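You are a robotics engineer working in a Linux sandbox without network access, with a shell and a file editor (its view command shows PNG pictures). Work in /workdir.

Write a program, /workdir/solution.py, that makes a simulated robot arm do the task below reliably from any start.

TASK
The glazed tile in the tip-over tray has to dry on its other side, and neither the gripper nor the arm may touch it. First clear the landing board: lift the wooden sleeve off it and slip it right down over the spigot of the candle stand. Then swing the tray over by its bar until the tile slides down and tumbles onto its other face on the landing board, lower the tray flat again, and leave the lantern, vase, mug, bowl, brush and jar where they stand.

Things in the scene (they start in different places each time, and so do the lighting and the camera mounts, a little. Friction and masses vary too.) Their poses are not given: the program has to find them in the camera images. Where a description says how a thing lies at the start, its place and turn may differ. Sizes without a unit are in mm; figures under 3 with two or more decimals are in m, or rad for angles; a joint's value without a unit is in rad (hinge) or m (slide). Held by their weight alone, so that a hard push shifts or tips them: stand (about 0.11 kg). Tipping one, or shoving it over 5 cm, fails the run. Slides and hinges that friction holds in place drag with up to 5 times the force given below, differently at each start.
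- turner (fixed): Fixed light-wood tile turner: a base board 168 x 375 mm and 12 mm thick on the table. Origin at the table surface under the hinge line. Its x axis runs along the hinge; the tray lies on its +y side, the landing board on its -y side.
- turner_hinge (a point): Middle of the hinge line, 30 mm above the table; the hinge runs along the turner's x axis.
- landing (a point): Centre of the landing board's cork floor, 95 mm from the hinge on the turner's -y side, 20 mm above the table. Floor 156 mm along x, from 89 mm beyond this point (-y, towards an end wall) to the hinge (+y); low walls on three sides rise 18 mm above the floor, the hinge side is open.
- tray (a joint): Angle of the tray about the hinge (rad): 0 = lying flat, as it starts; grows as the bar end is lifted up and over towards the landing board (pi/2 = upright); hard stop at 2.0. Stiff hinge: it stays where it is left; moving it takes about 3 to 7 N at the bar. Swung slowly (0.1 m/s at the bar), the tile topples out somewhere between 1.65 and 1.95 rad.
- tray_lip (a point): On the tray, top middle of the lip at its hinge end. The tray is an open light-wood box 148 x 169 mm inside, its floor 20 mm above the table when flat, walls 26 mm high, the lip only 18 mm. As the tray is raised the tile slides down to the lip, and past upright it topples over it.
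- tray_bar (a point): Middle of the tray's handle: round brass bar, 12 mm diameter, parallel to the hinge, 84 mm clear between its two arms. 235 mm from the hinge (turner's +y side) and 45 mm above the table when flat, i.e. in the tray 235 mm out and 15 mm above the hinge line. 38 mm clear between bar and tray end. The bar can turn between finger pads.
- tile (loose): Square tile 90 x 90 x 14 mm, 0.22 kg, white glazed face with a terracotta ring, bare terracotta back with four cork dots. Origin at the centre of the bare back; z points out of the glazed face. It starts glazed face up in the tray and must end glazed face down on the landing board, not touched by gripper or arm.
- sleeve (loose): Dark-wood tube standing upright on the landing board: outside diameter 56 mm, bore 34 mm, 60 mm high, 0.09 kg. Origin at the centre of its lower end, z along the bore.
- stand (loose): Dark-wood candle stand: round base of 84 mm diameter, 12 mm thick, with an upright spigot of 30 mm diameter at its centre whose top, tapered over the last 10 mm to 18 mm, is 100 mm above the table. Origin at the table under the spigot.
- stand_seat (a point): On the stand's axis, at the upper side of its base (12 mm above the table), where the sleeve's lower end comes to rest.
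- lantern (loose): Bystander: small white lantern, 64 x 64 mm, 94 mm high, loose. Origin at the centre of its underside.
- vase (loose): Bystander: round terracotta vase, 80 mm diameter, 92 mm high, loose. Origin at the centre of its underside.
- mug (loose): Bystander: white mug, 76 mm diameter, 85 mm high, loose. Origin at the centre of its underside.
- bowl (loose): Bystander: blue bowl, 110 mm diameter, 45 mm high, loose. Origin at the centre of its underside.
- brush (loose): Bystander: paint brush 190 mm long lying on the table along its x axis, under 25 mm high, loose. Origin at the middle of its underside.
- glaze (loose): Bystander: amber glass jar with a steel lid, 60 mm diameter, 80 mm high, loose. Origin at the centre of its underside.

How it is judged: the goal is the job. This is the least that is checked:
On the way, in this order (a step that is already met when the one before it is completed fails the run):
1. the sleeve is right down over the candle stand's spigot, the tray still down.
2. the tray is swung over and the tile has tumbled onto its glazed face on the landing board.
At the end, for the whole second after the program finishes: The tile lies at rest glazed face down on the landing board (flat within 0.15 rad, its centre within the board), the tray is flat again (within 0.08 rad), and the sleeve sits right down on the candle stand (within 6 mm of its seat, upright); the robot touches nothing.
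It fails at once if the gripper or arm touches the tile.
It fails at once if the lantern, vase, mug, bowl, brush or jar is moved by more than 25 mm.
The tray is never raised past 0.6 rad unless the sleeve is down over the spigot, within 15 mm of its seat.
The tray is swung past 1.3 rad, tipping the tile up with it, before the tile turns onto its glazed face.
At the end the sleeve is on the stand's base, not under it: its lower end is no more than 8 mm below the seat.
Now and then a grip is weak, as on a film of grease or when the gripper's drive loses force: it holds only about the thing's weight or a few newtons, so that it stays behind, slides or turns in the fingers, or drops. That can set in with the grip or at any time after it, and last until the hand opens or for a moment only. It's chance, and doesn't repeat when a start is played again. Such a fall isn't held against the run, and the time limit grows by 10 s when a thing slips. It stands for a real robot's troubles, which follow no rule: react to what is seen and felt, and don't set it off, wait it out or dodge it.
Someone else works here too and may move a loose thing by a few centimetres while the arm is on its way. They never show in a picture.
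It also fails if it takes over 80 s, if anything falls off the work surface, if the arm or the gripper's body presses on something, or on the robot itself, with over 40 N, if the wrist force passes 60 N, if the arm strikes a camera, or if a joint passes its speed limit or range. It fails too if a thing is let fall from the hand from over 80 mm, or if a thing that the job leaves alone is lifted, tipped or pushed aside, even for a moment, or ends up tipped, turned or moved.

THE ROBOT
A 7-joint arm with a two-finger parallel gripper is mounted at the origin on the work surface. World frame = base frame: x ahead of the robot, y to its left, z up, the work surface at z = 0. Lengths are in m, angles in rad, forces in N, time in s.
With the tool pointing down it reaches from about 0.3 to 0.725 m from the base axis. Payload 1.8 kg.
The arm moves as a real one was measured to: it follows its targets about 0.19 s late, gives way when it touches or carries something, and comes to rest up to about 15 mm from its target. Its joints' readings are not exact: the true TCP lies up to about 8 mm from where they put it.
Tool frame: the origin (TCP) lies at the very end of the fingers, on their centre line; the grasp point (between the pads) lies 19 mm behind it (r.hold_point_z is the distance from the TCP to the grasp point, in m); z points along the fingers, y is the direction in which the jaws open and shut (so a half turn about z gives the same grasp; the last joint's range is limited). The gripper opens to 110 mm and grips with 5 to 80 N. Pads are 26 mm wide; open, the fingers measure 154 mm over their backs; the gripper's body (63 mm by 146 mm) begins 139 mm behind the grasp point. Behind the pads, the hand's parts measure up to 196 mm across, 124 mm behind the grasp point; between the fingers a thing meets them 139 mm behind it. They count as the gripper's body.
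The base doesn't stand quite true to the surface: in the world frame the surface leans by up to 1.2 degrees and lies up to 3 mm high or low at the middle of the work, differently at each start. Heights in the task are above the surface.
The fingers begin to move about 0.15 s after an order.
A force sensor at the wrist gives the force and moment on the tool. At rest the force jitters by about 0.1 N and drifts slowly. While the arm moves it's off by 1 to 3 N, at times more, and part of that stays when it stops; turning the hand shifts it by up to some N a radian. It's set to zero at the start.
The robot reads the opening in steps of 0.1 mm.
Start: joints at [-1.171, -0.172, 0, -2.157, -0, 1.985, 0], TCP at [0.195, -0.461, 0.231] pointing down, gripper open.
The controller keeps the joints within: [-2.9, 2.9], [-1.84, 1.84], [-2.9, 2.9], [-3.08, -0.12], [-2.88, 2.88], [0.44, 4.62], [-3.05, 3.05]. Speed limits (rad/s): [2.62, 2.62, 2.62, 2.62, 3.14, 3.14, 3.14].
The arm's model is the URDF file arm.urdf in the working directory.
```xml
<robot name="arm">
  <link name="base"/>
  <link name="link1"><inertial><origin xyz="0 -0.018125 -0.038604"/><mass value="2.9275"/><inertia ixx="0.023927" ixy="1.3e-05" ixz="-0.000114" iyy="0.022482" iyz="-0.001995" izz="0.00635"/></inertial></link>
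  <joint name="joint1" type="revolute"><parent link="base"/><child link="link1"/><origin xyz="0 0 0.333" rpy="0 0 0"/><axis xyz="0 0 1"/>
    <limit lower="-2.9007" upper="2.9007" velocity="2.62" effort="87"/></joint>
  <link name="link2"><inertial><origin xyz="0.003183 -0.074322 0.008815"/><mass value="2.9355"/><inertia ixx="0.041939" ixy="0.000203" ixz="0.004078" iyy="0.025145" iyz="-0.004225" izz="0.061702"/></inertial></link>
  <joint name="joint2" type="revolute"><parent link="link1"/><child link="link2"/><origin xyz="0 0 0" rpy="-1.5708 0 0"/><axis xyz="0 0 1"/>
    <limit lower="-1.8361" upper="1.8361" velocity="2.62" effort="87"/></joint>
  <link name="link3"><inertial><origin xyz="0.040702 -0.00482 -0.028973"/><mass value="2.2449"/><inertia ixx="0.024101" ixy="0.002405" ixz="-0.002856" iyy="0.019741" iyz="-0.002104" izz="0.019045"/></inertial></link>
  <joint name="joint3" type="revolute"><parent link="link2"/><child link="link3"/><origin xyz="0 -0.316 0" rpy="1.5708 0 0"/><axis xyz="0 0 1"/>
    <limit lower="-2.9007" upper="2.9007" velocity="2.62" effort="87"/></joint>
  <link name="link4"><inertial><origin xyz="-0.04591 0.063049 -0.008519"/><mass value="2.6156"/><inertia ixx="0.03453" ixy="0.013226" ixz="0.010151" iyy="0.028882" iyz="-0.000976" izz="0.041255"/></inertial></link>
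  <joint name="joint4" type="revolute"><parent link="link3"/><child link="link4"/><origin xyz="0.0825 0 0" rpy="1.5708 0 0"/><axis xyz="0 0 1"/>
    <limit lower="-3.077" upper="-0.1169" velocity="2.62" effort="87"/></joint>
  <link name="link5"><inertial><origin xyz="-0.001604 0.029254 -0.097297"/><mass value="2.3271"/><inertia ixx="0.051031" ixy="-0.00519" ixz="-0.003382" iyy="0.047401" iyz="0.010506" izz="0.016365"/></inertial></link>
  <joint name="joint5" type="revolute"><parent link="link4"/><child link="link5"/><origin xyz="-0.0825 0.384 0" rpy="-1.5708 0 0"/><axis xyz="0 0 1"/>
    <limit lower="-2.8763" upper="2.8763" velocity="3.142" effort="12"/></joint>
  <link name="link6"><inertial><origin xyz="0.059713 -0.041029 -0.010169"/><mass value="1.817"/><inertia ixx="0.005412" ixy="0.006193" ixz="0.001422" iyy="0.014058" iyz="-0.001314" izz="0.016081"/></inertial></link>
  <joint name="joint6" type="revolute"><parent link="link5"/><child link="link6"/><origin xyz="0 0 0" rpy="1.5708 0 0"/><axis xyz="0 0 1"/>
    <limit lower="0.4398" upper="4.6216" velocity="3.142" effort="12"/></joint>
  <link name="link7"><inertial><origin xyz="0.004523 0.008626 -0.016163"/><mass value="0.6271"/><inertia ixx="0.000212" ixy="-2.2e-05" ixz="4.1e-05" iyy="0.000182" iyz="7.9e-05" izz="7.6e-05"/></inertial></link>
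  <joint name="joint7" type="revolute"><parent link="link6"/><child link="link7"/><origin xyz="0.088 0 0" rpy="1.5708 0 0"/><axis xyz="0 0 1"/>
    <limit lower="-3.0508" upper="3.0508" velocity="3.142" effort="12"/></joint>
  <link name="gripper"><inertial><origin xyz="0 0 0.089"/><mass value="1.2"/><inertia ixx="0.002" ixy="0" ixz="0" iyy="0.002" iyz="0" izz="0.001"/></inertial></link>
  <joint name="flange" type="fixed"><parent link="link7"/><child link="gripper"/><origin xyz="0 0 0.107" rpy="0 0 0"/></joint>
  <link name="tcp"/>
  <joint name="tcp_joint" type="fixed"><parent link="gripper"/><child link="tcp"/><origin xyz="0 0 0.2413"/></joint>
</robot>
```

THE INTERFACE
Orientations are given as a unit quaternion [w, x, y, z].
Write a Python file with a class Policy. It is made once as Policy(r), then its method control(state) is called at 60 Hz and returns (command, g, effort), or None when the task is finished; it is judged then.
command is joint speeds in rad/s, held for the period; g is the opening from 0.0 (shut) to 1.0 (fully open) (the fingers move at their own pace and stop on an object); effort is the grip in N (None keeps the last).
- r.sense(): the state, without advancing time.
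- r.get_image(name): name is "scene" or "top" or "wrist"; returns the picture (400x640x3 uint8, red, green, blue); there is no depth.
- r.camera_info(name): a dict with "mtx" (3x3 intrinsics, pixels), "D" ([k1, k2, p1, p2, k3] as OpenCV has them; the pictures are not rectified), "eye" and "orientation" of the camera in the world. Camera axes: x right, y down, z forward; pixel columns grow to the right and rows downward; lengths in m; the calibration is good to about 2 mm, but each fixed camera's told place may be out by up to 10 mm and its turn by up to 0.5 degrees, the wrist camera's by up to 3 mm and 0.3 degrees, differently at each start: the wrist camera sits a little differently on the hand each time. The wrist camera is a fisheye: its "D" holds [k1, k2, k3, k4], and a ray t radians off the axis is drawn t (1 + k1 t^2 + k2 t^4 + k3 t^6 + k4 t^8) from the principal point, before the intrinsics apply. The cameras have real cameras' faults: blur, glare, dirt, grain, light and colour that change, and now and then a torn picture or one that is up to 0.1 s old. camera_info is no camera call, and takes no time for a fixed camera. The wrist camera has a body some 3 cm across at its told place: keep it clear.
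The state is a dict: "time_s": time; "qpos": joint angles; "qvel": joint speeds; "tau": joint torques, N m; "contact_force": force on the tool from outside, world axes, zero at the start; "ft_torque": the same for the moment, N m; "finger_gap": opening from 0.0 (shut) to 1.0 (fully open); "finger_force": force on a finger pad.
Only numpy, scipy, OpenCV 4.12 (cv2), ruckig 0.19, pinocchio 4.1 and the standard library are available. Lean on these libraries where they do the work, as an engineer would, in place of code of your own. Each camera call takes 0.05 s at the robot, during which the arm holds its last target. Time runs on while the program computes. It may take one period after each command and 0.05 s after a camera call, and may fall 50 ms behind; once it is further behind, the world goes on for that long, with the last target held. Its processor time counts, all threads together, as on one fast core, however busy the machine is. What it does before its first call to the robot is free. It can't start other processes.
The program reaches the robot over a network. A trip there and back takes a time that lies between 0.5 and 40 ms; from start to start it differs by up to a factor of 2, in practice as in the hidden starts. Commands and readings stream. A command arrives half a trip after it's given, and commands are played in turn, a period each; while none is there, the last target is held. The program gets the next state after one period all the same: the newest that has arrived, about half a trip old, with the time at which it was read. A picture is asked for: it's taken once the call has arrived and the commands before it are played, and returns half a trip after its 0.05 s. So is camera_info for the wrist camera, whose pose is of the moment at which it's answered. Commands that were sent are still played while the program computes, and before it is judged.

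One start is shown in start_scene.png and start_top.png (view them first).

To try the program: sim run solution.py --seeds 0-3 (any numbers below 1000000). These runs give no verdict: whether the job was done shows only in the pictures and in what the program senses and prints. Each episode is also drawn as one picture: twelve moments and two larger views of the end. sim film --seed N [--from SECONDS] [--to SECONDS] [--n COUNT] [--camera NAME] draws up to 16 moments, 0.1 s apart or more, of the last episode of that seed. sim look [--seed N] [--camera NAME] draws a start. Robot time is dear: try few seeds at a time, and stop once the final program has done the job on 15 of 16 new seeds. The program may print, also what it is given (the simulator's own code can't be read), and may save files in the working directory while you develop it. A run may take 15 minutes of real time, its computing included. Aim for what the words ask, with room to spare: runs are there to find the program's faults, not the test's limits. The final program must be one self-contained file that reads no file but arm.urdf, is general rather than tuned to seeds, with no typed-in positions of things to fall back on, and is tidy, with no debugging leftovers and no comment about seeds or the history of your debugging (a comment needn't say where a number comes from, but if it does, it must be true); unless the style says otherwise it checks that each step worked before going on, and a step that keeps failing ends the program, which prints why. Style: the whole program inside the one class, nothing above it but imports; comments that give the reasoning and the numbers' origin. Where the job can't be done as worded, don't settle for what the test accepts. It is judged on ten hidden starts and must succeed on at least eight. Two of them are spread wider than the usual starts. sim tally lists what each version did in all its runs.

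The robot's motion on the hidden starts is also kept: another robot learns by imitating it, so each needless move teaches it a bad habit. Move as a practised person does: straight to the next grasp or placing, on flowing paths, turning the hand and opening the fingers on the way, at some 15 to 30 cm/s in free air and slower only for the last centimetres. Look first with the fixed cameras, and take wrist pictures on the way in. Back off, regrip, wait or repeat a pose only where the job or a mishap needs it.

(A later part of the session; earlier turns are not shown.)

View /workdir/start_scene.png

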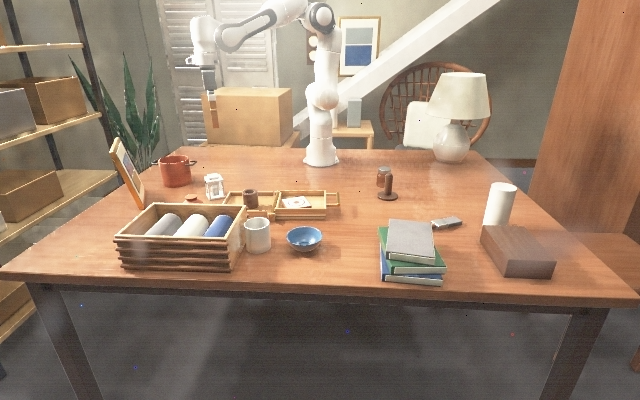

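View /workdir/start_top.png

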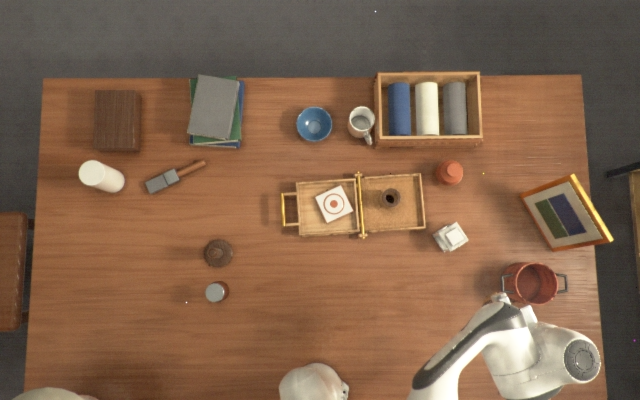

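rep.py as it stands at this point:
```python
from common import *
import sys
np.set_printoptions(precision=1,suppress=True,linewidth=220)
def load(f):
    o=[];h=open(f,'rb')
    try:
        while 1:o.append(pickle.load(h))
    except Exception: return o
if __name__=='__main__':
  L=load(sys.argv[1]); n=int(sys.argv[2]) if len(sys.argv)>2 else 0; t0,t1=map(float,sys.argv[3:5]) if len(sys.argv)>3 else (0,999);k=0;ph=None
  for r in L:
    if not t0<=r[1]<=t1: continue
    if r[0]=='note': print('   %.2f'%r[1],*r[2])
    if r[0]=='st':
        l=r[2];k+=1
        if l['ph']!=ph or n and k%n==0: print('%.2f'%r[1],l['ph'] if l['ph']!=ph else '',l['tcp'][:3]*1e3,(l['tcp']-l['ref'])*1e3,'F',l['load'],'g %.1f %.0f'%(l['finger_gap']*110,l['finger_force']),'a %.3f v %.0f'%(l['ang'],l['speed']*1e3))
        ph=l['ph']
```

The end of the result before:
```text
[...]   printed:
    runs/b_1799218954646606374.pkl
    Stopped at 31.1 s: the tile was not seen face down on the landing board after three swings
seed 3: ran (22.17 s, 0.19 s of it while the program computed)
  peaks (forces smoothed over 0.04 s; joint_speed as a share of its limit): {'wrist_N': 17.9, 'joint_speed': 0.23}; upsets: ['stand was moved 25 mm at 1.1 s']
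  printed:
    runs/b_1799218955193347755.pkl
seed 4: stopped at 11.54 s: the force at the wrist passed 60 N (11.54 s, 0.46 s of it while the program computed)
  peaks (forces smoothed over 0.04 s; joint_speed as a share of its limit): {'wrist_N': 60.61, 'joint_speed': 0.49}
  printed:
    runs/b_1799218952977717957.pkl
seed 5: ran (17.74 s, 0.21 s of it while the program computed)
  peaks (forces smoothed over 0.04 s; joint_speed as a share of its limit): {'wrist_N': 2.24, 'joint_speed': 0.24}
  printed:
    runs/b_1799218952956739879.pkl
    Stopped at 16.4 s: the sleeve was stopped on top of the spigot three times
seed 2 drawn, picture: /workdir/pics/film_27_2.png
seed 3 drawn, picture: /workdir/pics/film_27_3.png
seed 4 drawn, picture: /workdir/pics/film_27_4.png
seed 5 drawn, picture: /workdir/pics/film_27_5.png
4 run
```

```bash
cd /workdir; python rep.py runs/b_1799218952977717957.pkl 12 3 20; echo; python rep.py runs/b_1799218952956739879.pkl 0 3 20; echo;  python rep.py runs/b_1799218954646606374.pkl 0 3 40; python rep.py runs/b_1799218955193347755.pkl 0 7 40
```

View /workdir/pics/film_27_4.png

```text
3.04 seat_sleeve/pick_sleeve/approach [ 580.3 -219.1  128.5] [3.6 1.9 0.6 4.4 0.2 0.2] F [ 0.1  1.1 -0.3] g 84.0 0 a 0.000 v 32
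3.23  [ 577.4 -221.1  121.8] [ 0.7 -0.2 11.9  0.9  1.  -0.7] F [0.1 0.6 0.9] g 84.0 0 a 0.000 v 80
   3.33 turner 0.538 0.83 [605.0, -105.8, -0.4, -1.0, 0.5, -5.0]
   3.33 sleeve 0.172 0.835 [-18.7, -116.7, 48.3, -0.0, 0.0, 0.0]
3.48  [ 577.  -218.8   84.8] [0.2 1.8 4.5 3.4 1.7 2.5] F [ 0.4  0.6 -0.8] g 84.0 0 a 0.000 v 149
3.68  [ 577.6 -219.1   60.4] [0.8 1.3 6.2 2.4 1.5 2.3] F [-0.2  0.8 -0.8] g 84.0 0 a 0.000 v 108
3.78 seat_sleeve/pick_sleeve/grip [ 577.6 -219.5   50.7] [0.9 0.8 2.8 2.1 0.6 1.8] F [-0.   0.7 -0.7] g 84.0 0 a 0.000 v 81
3.88  [ 577.1 -219.5   45. ] [ 0.4  0.8 -1.2  2.2  1.6  1.7] F [-0.1  0.  -0.2] g 84.0 0 a 0.000 v 34
4.05 seat_sleeve/carry_sleeve [ 576.8 -219.8   43.6] [ 0.1  0.4 -2.5  2.7  2.4 -0.9] F [0.1 0.  0.4] g 53.0 35 a 0.000 v 7
4.08  [ 576.8 -219.9   43.7] [ 0.1  0.4 -2.5  2.7  2.4 -1.4] F [0.1 0.1 0.1] g 53.0 30 a 0.000 v 2
4.28  [ 577.2 -220.    44.8] [ 0.5  0.2 -9.1 -0.1  0.9 -1.9] F [ 0.1  0.  -1.7] g 53.0 30 a 0.000 v 27
4.48  [ 577.1 -220.4   62.2] [  0.4  -0.1 -20.9  -0.9   0.4  -0.8] F [-0.2  0.  -2.8] g 53.0 30 a 0.000 v 162
4.68  [ 577.8 -221.   104.5] [  1.1  -0.8 -17.4  -1.1  -0.6  -1.4] F [ 0.6  0.  -1.5] g 53.0 30 a 0.000 v 233
   4.77 held 0.475 0.859 [-0.8, -0.2, -7.7, 0.0, -0.7, -0.0]
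   4.77 stand 0.287 0.553 [530.0, -362.8, -0.1, -1.0, 0.3, -5.1]
4.93  [ 576.7 -222.   148.9] [ 4.4  3.4  1.4 -0.3 -4.8 -2.8] F [0.5 0.7 0.8] g 53.0 30 a 0.000 v 92
5.13  [ 567.1 -236.2  154.9] [ 5.4 15.1  2.7  0.5 -0.8 -1.7] F [ 0.5  2.  -0.5] g 53.0 30 a 0.000 v 155
   5.18 held 0.427 0.859 [-0.8, -0.2, -8.0, 0.1, -0.6, 0.0]
   5.18 stand 0.244 0.581 [530.9, -361.8, 3.5, -1.0, 0.3, -5.1]
5.38  [ 550.8 -283.8  152.1] [-2.6 12.  -1.8 -3.5  2.4 -1.9] F [-1.3  0.  -1.4] g 53.0 30 a 0.000 v 202
   5.58 held 0.323 0.873 [-1.0, -0.2, -7.6, 0.1, -0.7, 0.0]
   5.58 stand 0.246 0.644 [531.5, -358.6, -0.2, -1.0, 0.3, -5.1]
5.58  [ 548.1 -324.2  156.1] [ 2.  13.3  0.5 -1.4 -2.3 -2.3] F [ 0.4  0.4 -0.7] g 53.0 30 a 0.000 v 201
   5.80 held 0.25 0.569 [-4.7, -0.2, -0.2, 0.0, 1.2, 0.0]
   5.80 stand 0.348 0.606 [533.4, -368.2, 1.7, -1.0, 0.3, -5.1]
5.88  [ 539.7 -361.2  153.7] [-0.6 -3.2  1.9 -1.4  0.8 -0.6] F [-0.  -1.3 -0.3] g 53.0 30 a 0.000 v 57
   6.00 held 0.23 0.671 [-7.1, -0.8, 4.9, 0.1, 2.5, 0.0]
   6.00 stand 0.332 0.743 [531.3, -360.5, 2.2, -1.0, 0.3, -5.1]
6.13  [ 538.5 -360.8  143.4] [-0.8 -0.2  1.7  2.9 -1.2  2.5] F [-0.2 -0.2 -1. ] g 53.0 30 a 0.000 v 56
6.33  [ 540.2 -358.1  138.3] [ 1.1  2.1 -5.6  3.8 -7.   4.2] F [-0.   0.2 -1.8] g 53.0 30 a 0.000 v 19
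   6.37 held 0.246 0.667 [-7.0, -0.9, 5.0, 0.0, 2.1, 0.0]
   6.37 stand 0.359 0.618 [534.6, -366.4, 5.2, -1.0, 0.3, -5.1]
   6.57 held 0.249 0.712 [-7.3, -0.7, 5.3, 0.0, 1.9, 0.0]
   6.57 stand 0.288 0.743 [532.1, -360.4, 5.9, -1.0, 0.3, -5.1]
6.64  [ 539.7 -361.   154.8] [-0.1  1.1  0.5  0.8 -3.2  2.7] F [ 0.1  0.2 -1. ] g 53.0 30 a 0.000 v 59
   6.78 held 0.243 0.74 [-7.2, -0.7, 5.1, 0.1, 2.2, 0.0]
   6.78 stand 0.325 0.583 [533.9, -368.1, 5.9, -1.0, 0.3, -5.1]
6.89  [ 542.4 -367.2  160.2] [ 1.8 -0.8  1.6 -3.2 -4.   1.5] F [ 0.3 -0.  -0.6] g 53.0 30 a 0.000 v 18
   6.99 held 0.217 0.63 [-8.5, -1.2, 8.3, 0.0, 2.5, 0.0]
   6.99 stand 0.379 0.73 [534.8, -366.6, 10.2, -1.0, 0.3, -5.1]
6.99 seat_sleeve/lower_sleeve [ 541.9 -367.5  158.6] [ 0.8 -0.4 -0.1 -3.2 -3.6  2.1] F [ 0.3 -0.2 -0.8] g 53.0 30 a 0.000 v 19
7.14  [ 542.1 -367.3  157.5] [ 0.8  0.6 -0.5 -2.5 -0.7  2.9] F [-0.2  0.2 -0.3] g 53.0 30 a 0.000 v 8
7.34  [ 541.6 -367.6  155.3] [ 0.2  0.5  5.9 -3.2  1.9  3.5] F [0.1 0.3 0.5] g 53.0 30 a 0.000 v 34
7.54  [ 541.7 -368.   144.9] [ 0.3  0.2  5.5 -2.6  1.3  2.7] F [-0.2  0.2  0.3] g 53.0 30 a 0.000 v 65
7.74  [ 541.6 -367.7  132.4] [ 0.1  0.6  3.  -1.6  2.3  3. ] F [-0.   0.3 -0. ] g 53.0 30 a 0.000 v 54
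   7.94 seat 0.126 0.566 [-4.5, 1.2, 101.5, -0.4, 0.2, 0.0]
7.94 seat_sleeve/carry_sleeve [ 542.2 -368.3  123.5] [-0. -0. -0. -0. -0.  0.] F [-0.1  1.1  4.7] g 53.0 30 a 0.000 v 10
8.19  [ 543.  -368.7  124.8] [ 0.7 -0.7 -3.8  0.2 -3.2 -1. ] F [-0.5  0.3  1.3] g 53.0 30 a 0.000 v 12
8.39  [ 542.5 -368.7  134.9] [  0.2  -1.  -12.3  -1.    0.5   0.2] F [-0.7  0.5 -1.2] g 53.0 30 a 0.000 v 98
   8.47 held 0.23 0.5 [-13.1, -1.0, 17.4, 0.1, 3.4, 0.0]
   8.47 held 0.283 0.565 [9.4, 0.4, -16.6, -0.0, 27.3, 0.0]
   8.47 stand 0.172 0.0 [483.3, -359.4, 8.2, -1.0, 0.3, -5.1]
8.64  [ 543.6 -368.6  160.9] [ 2.  -1.6  0.9 -0.3 -5.6 -2.2] F [-0.4 -0.1  0.3] g 53.0 30 a 0.000 v 67
8.84  [ 537.9 -365.3  162.5] [  1.7   0.4   5.3   2.3 -32.9   1.5] F [-0.5  0.6  0.3] g 53.0 30 a 0.000 v 75
   8.89 held 0.239 0.522 [7.9, 0.5, -13.2, 0.0, 27.2, 0.0]
   8.89 stand 0.392 0.852 [532.4, -368.6, 9.2, -1.0, 0.3, -5.1]
9.09  [ 531.5 -364.1  151.2] [ -0.3   0.5   3.6   3.7 -46.9   0.8] F [-0.4  0.1  0.5] g 53.0 30 a 0.000 v 59
   9.22 held 0.115 0.429 [14.8, 0.4, -9.9, -0.0, 24.5, 0.0]
   9.22 held 0.208 0.761 [-0.9, -0.0, -8.0, 0.0, -1.2, 0.0]
   9.22 stand 0.264 0.607 [531.1, -362.9, 9.9, -1.0, 0.3, -5.1]
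9.35  [ 523.7 -361.3  141.7] [ -3.7   2.5  -5.6   1.8 -29.2   4. ] F [-0.4  0.7 -0.7] g 53.0 30 a 0.000 v 41
   9.45 held 0.318 0.901 [-0.8, -0.1, -8.3, 0.1, -1.0, 0.0]
   9.45 stand 0.266 0.685 [531.5, -362.8, 8.9, -1.0, 0.3, -5.1]
9.60  [ 524.9 -362.5  145.8] [ -2.7   1.   -3.8  -8.6 -45.1  -3.7] F [ 0.1  0.1 -0.6] g 53.0 30 a 0.000 v 37
   9.65 held 0.366 0.859 [-0.8, -0.0, -8.2, 0.1, -1.1, 0.0]
   9.65 stand 0.231 0.667 [531.3, -363.0, 9.2, -1.0, 0.3, -5.1]
   9.85 held 0.352 0.873 [-0.8, -0.1, -8.3, 0.1, -1.0, 0.0]
   9.85 stand 0.256 0.568 [529.2, -362.4, 5.6, -1.0, 0.3, -5.1]
9.85  [ 524.9 -360.7  147.4] [ -3.7   2.3  -1.5  -4.8 -20.8  -1.7] F [ 0.7 -0.4 -0.3] g 53.0 30 a 0.000 v 14
   10.05 held 0.297 0.817 [-0.8, -0.1, -8.2, 0.1, -1.0, 0.0]
   10.05 stand 0.24 0.561 [529.0, -362.1, 3.3, -1.0, 0.3, -5.1]
10.15  [ 523.8 -363.3  137. ] [ -5.3  -0.8  -9.2  -1.7  47.9 -12.6] F [ 0.1  0.1 -0.9] g 53.0 30 a 0.000 v 55
   10.25 held 0.318 0.873 [-1.0, -0.0, -8.1, 0.1, -1.0, 0.0]
   10.25 stand 0.244 0.562 [527.9, -361.9, 0.8, -1.0, 0.3, -5.1]
10.40  [ 521.8 -362.3  129.1] [ -7.6  -0.5 -13.6  -2.9 185.1  -4.9] F [ 4.1 -1.8 16.6] g 53.0 30 a 0.000 v 84
   10.47 held 0.175 0.429 [-6.2, -0.3, -3.1, 0.1, 3.6, 0.0]
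   10.47 held 0.377 0.779 [-1.4, -0.4, -5.8, 0.1, 17.2, 0.0]
   10.47 stand 0.278 0.507 [523.0, -357.5, 2.3, -1.0, 0.3, -5.1]
   10.68 held 0.172 0.485 [4.6, -0.7, -5.4, 0.1, 17.3, 0.0]
   10.68 held 0.292 0.526 [-0.7, 0.0, -9.8, 0.1, 57.2, 0.1]
   10.68 stand 0.196 0.299 [519.6, -352.8, -0.3, -1.0, 0.3, -5.1]
10.81  [ 411.9 -292.8   17. ] [-117.1   68.2 -123.8  113.   759.9  219. ] F [ 7.  -2.3 20.9] g 54.0 32 a 0.000 v 317
11.01  [ 391.8 -283.1   18.1] [-136.    77.2 -126.   135.8  940.   240.1] F [ 8.9 -3.  22.9] g 53.8 33 a 0.000 v 126
   11.09 held -0.059 0.625 [0.1, -0.5, -22.2, 0.0, 63.8, 0.1]
   11.09 held 0.005 0.343 [2.1, -1.7, -47.3, 0.1, 57.0, 0.1]
   11.09 stand 0.192 0.397 [483.9, -334.5, 2.8, -1.0, 0.3, -5.1]
11.40  [ 315.4 -238.5   21.1] [-211.2  121.  -123.2  459.1 1246.4  645.3] F [ 7.9 -3.5 35.4] g 54.0 32 a 0.000 v 75

3.00 seat_sleeve/pick_sleeve/approach [ 504.1 -171.3   71.4] [-0.   0.9  4.2  0.2  2.   2.7] F [ 0.3 -0.7 -0.2] g 84.0 0 a 0.000 v 128
3.25 seat_sleeve/pick_sleeve/grip [ 505.6 -169.5   44.9] [ 0.2  1.2  2.6 -0.6  0.2  1.6] F [ 0.2 -0.1  0. ] g 84.0 0 a 0.000 v 81
3.52 seat_sleeve/carry_sleeve [ 506.1 -168.6   37.6] [ 0.1  1.6 -2.8 -0.1  1.7  0.1] F [0.1 0.1 0.2] g 53.6 31 a 0.000 v 6
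   4.27 held 0.427 0.671 [-0.1, 0.9, -9.5, 0.0, -0.3, -0.0]
   4.69 held 0.527 0.775 [-0.2, 0.6, -8.0, -0.0, -0.2, -0.0]
   4.69 stand 0.518 0.72 [528.1, -417.0, -2.9, 0.3, 0.0, 17.3]
   5.09 held 0.555 0.831 [-0.5, 0.5, -6.8, 0.0, -0.0, 0.0]
   5.09 stand 0.493 0.656 [527.9, -417.1, -4.7, 0.3, 0.0, 17.3]
   5.51 held 0.554 0.803 [-0.3, 0.7, -7.5, 0.0, -0.1, 0.0]
   5.51 stand 0.409 0.511 [529.9, -419.5, 4.3, 0.3, 0.1, 17.3]
   5.76 held 0.468 0.639 [-1.5, 0.8, -4.8, -0.0, -0.4, -0.0]
   5.76 stand 0.527 0.795 [530.8, -419.3, 9.0, 0.3, 0.0, 17.3]
   5.96 held 0.482 0.685 [-1.4, 0.9, -5.2, -0.0, -0.2, -0.0]
   5.96 stand 0.53 0.744 [530.7, -420.0, 11.4, 0.3, 0.0, 17.3]
6.03 seat_sleeve/lower_sleeve [ 529.6 -421.   151.1] [ 0.5 -3.2  0.8  2.2 -0.5 -2.1] F [ 0.  -0.4 -0.2] g 52.6 30 a 0.000 v 19
   8.43 seat 0.217 0.75 [4.8, -4.7, 131.7, -0.6, -0.2, 0.0]
8.43 seat_sleeve/carry_sleeve [ 531.6 -419.5   36.7] [-0.  0. -0.  0.  0.  0.] F [ 0.4  0.4 -1.1] g 52.6 30 a 0.000 v 5
   9.34 held 0.457 0.671 [-1.3, 1.0, -5.3, -0.0, -0.5, -0.0]
   9.34 stand 0.51 0.722 [532.8, -421.5, 8.6, 0.3, 0.0, 17.3]
   9.55 held 0.493 0.685 [-1.1, 0.8, -5.7, -0.1, -0.4, -0.0]
   9.55 stand 0.502 0.789 [536.4, -421.6, 10.7, 0.3, 0.0, 17.3]
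   9.75 held 0.491 0.712 [-1.2, 1.0, -5.6, -0.1, -0.5, -0.0]
   9.75 stand 0.5 0.711 [536.0, -421.8, 11.4, 0.3, 0.0, 17.3]
9.92 seat_sleeve/lower_sleeve [ 534.9 -421.1  151.1] [-1.9  0.5 -1.5  0.6  3.4 -0.4] F [ 0.1  0.5 -0.5] g 52.6 30 a 0.000 v 23
   12.48 seat 0.238 0.579 [5.1, -4.6, 136.7, -0.4, -0.4, -0.0]
12.48 seat_sleeve/carry_sleeve [ 537.1 -420.8   37.2] [-0.  0. -0.  0.  0.  0.] F [ 0.2 -0.1 -0.3] g 52.6 30 a 0.000 v 1
   13.40 held 0.47 0.74 [-1.3, 0.8, -5.3, -0.1, -0.4, -0.0]
   13.40 stand 0.52 0.784 [540.7, -422.6, 11.9, 0.3, 0.0, 17.3]
   13.60 held 0.483 0.712 [-1.2, 0.8, -5.5, -0.1, -0.4, -0.0]
   13.60 stand 0.524 0.816 [542.6, -423.1, 12.2, 0.3, 0.0, 17.3]
   13.80 held 0.464 0.625 [-0.8, 0.8, -6.2, -0.1, -0.5, -0.0]
   13.80 stand 0.516 0.806 [541.9, -422.6, 14.1, 0.3, 0.0, 17.3]
13.88 seat_sleeve/lower_sleeve [ 543.2 -422.3  154.8] [-0.6  0.8  0.3 -2.2 -0.9 -0.6] F [-0.1 -0.4  0.1] g 52.6 30 a 0.000 v 31
   16.39 seat 0.226 0.75 [6.5, -5.2, 139.1, -0.0, -0.4, 0.0]
16.39  [ 543.1 -422.1   39.3] [0. 0. 0. 0. 0. 0.] F [ 0.2  0.1 -0.5] g 52.6 30 a 0.000 v 2

3.01 seat_sleeve/pick_sleeve/approach [ 482.8 -180.2  124.3] [1.2 0.7 2.1 0.7 1.  1.9] F [-0.7 -0.5 -0.1] g 84.0 0 a 0.000 v 20
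   3.29 turner 0.455 0.724 [489.9, -108.2, -2.4, 0.0, 0.1, -16.4]
   3.29 sleeve 0.249 0.732 [13.3, -70.5, 49.0, 0.0, -0.0, -0.0]
3.71 seat_sleeve/pick_sleeve/grip [ 483.2 -179.4   46.1] [0.6 0.8 2.4 1.7 1.1 1.8] F [-0.6 -1.  -0.5] g 84.0 0 a 0.000 v 81
3.98 seat_sleeve/carry_sleeve [ 483.  -179.2   39.1] [ 0.3  0.8 -2.5  2.3  2.1  0.4] F [ 0.  -0.1  0.2] g 53.9 31 a 0.000 v 4
   4.71 held 0.436 0.838 [-1.0, 0.5, -7.1, 0.0, -0.1, -0.0]
   5.12 held 0.435 0.865 [-0.9, 0.4, -7.3, 0.1, -0.1, -0.0]
   5.12 stand 0.44 0.591 [586.9, -365.1, 2.5, 0.0, 0.1, -16.5]
   5.53 held 0.422 0.878 [-0.9, 0.4, -7.1, 0.1, -0.1, -0.0]
   5.53 stand 0.401 0.577 [603.5, -376.0, 6.5, 0.0, 0.1, -16.5]
   5.95 held 0.283 0.811 [-1.3, 0.4, -6.1, 0.1, -0.2, -0.0]
   5.95 stand 0.276 0.418 [603.6, -375.2, 9.4, 0.0, 0.1, -16.5]
   6.15 held 0.279 0.662 [-3.8, 0.4, -1.2, 0.1, 0.9, 0.0]
   6.15 stand 0.432 0.757 [604.4, -378.0, 10.2, 0.0, 0.1, -16.5]
   6.37 held 0.258 0.644 [-3.9, 0.4, -1.1, 0.1, 1.1, 0.0]
   6.37 stand 0.423 0.657 [604.5, -378.5, 13.5, 0.0, 0.1, -16.5]
6.37 seat_sleeve/lower_sleeve [ 607.8 -379.1  153.9] [ 3.5 -2.9  3.5 -0.7  0.8  2. ] F [ 0.3 -0.2 -1.1] g 53.9 30 a 0.000 v 53
   8.68 seat 0.196 0.467 [1.5, -4.1, 133.0, -0.4, -0.1, -0.0]
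8.68 seat_sleeve/lower_sleeve/release [ 607.3 -379.5   41.9] [0. 0. 0. 0. 0. 0.] F [-0.3  0.  -0.7] g 53.9 30 a 0.000 v 1
8.93 tip_tile/take_bar/approach [ 607.3 -379.6   42.1] [ 0.  -0.1  0.2 -0.1 -0.3 -0.1] F [-0.3  0.   0.5] g 62.1 0 a 0.000 v 2
   11.20 turner 0.475 0.705 [490.0, -111.4, -2.6, 0.4, -0.2, -16.5]
   11.57 turner 0.504 0.807 [490.2, -111.3, -1.5, 1.0, -0.2, -16.5]
   11.93 turner 0.469 0.702 [490.8, -110.5, -1.7, 0.9, -0.2, -16.6]
   12.28 turner 0.445 0.77 [492.0, -108.1, 0.3, 0.9, -0.5, -16.5]
12.91 tip_tile/take_bar/grip [557.  115.6  27. ] [-0.9  0.9  2.5 -3.5  0.4 -1.4] F [-0.1 -0.6 -0.7] g 38.0 0 a 0.000 v 91
13.19 tip_tile/swing_until_done/swing [558.4 120.5  20.7] [ 0.   0.  -0.   3.8 -2.3  6.8] F [ 1.8 -7.2 -2. ] g 8.3 50 a 0.000 v 34
   18.09 tile 0.228 0.04 [419.1, -230.8, 30.3, 0.9, -0.2, -16.5]
   18.36 tile 0.221 0.045 [420.4, -231.2, 30.3, 0.9, -0.2, -16.5]
   18.62 tile 0.222 0.03 [419.6, -230.4, 30.3, 0.9, -0.2, -16.5]
   18.87 tile 0.215 0.075 [419.3, -229.1, 30.3, 0.9, -0.2, -16.5]
   18.87 tile 0.212 0.198 [481.8, -149.5, 31.9, 0.9, -0.2, -16.5]
   23.20 tile 0.225 0.04 [485.3, -250.9, 30.4, 0.9, -0.2, -16.5]
   23.47 tile 0.244 0.041 [418.7, -231.1, 30.3, 0.9, -0.2, -16.5]
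   23.73 tile 0.225 0.027 [419.3, -230.6, 30.3, 0.9, -0.2, -16.5]
   23.98 tile 0.248 0.016 [419.1, -229.3, 30.3, 0.9, -0.2, -16.5]
   23.98 tile 0.209 0.199 [481.8, -149.5, 31.9, 0.9, -0.2, -16.5]
   28.29 tile 0.224 0.027 [418.4, -231.3, 30.3, 0.9, -0.2, -16.5]
   28.56 tile 0.238 0.042 [418.4, -231.3, 30.3, 0.9, -0.2, -16.5]
   28.83 tile 0.234 0.016 [419.0, -230.9, 30.3, 0.9, -0.2, -16.5]
   29.08 tile 0.229 0.015 [418.7, -229.6, 30.3, 0.9, -0.2, -16.5]
   29.08 tile 0.23 0.2 [481.8, -149.5, 31.9, 0.9, -0.2, -16.5]
30.83 tip_tile/leave_tray/release [558.3 119.9  31.8] [0. 0. 0. 0. 0. 0.] F [-10.8  -8.5  43. ] g 8.3 50 a 0.060 v 3
   31.08 tray 0.525 0.66 -0.017 [491.0, -108.4, 27.9, -0.1, -0.1, -16.4]
31.08  [558.9 120.2  32.8] [ 0.6  0.3  1.  -0.2 -6.1  1.7] F [-2.4 -7.7  5.3] g 30.4 0 a -0.017 v 9
7.01 seat_sleeve/lower_sleeve [ 473.1 -389.9  123.8] [-0.1  0.1  3.   1.5  1.7  3.2] F [0.5 0.1 0.3] g 53.2 30 a 0.000 v 60
   8.74 seat 0.25 0.0 [0.0, -4.1, 132.0, -0.0, 0.0, -0.0]
8.74 seat_sleeve/lower_sleeve/release [ 474.  -390.8   36.1] [0. 0. 0. 0. 0. 0.] F [ 0.1  0.2 -0. ] g 53.2 30 a 0.000 v 4
9.01 tip_tile/take_bar/approach [ 474.1 -390.7   36.1] [ 0.1  0.1  0.   0.1 -0.1 -0. ] F [0.2 0.1 1.4] g 64.1 0 a 0.000 v 1
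   11.61 turner 0.603 0.691 [476.3, -47.7, -1.2, 0.0, -0.5, 3.1]
   11.97 turner 0.597 0.714 [476.6, -47.5, -0.5, 0.6, -0.4, 3.1]
   12.34 turner 0.513 0.758 [476.6, -43.6, -0.5, 0.2, -0.6, 3.2]
   12.72 turner 0.487 0.734 [476.5, -44.9, -1.9, 0.1, -0.7, 3.3]
13.32 tip_tile/take_bar/grip [462.3 190.1  25.2] [-1.2  0.8  2.6 -2.   1.   0.2] F [-0.8 -1.3 -0.9] g 38.0 0 a 0.000 v 91
13.60 tip_tile/swing_until_done/swing [462.4 193.   18.2] [ 0.   0.  -0.   0.4  1.3  3. ] F [ 1.8 -0.1 -3.9] g 8.3 50 a -0.000 v 25
   18.55 tile 0.243 0.205 [446.3, -99.0, 32.9, 0.2, -0.6, 3.2]
   18.82 tile 0.315 0.187 [444.8, -97.6, 32.9, 0.2, -0.6, 3.2]
20.57 tip_tile/leave_tray/release [462.4 192.6  23.2] [0. 0. 0. 0. 0. 0.] F [-2.2 -2.5 15.4] g 8.3 50 a -0.010 v 4
   20.82 tray 0.608 0.64 0.008 [475.3, -42.1, 28.8, 0.7, -0.6, 3.1]
20.82  [462.4 192.7  23.7] [ 0.   0.1  0.5  1.  -1.4 -1.3] F [-0.3 -0.3  1. ] g 30.2 0 a 0.008 v 2
```

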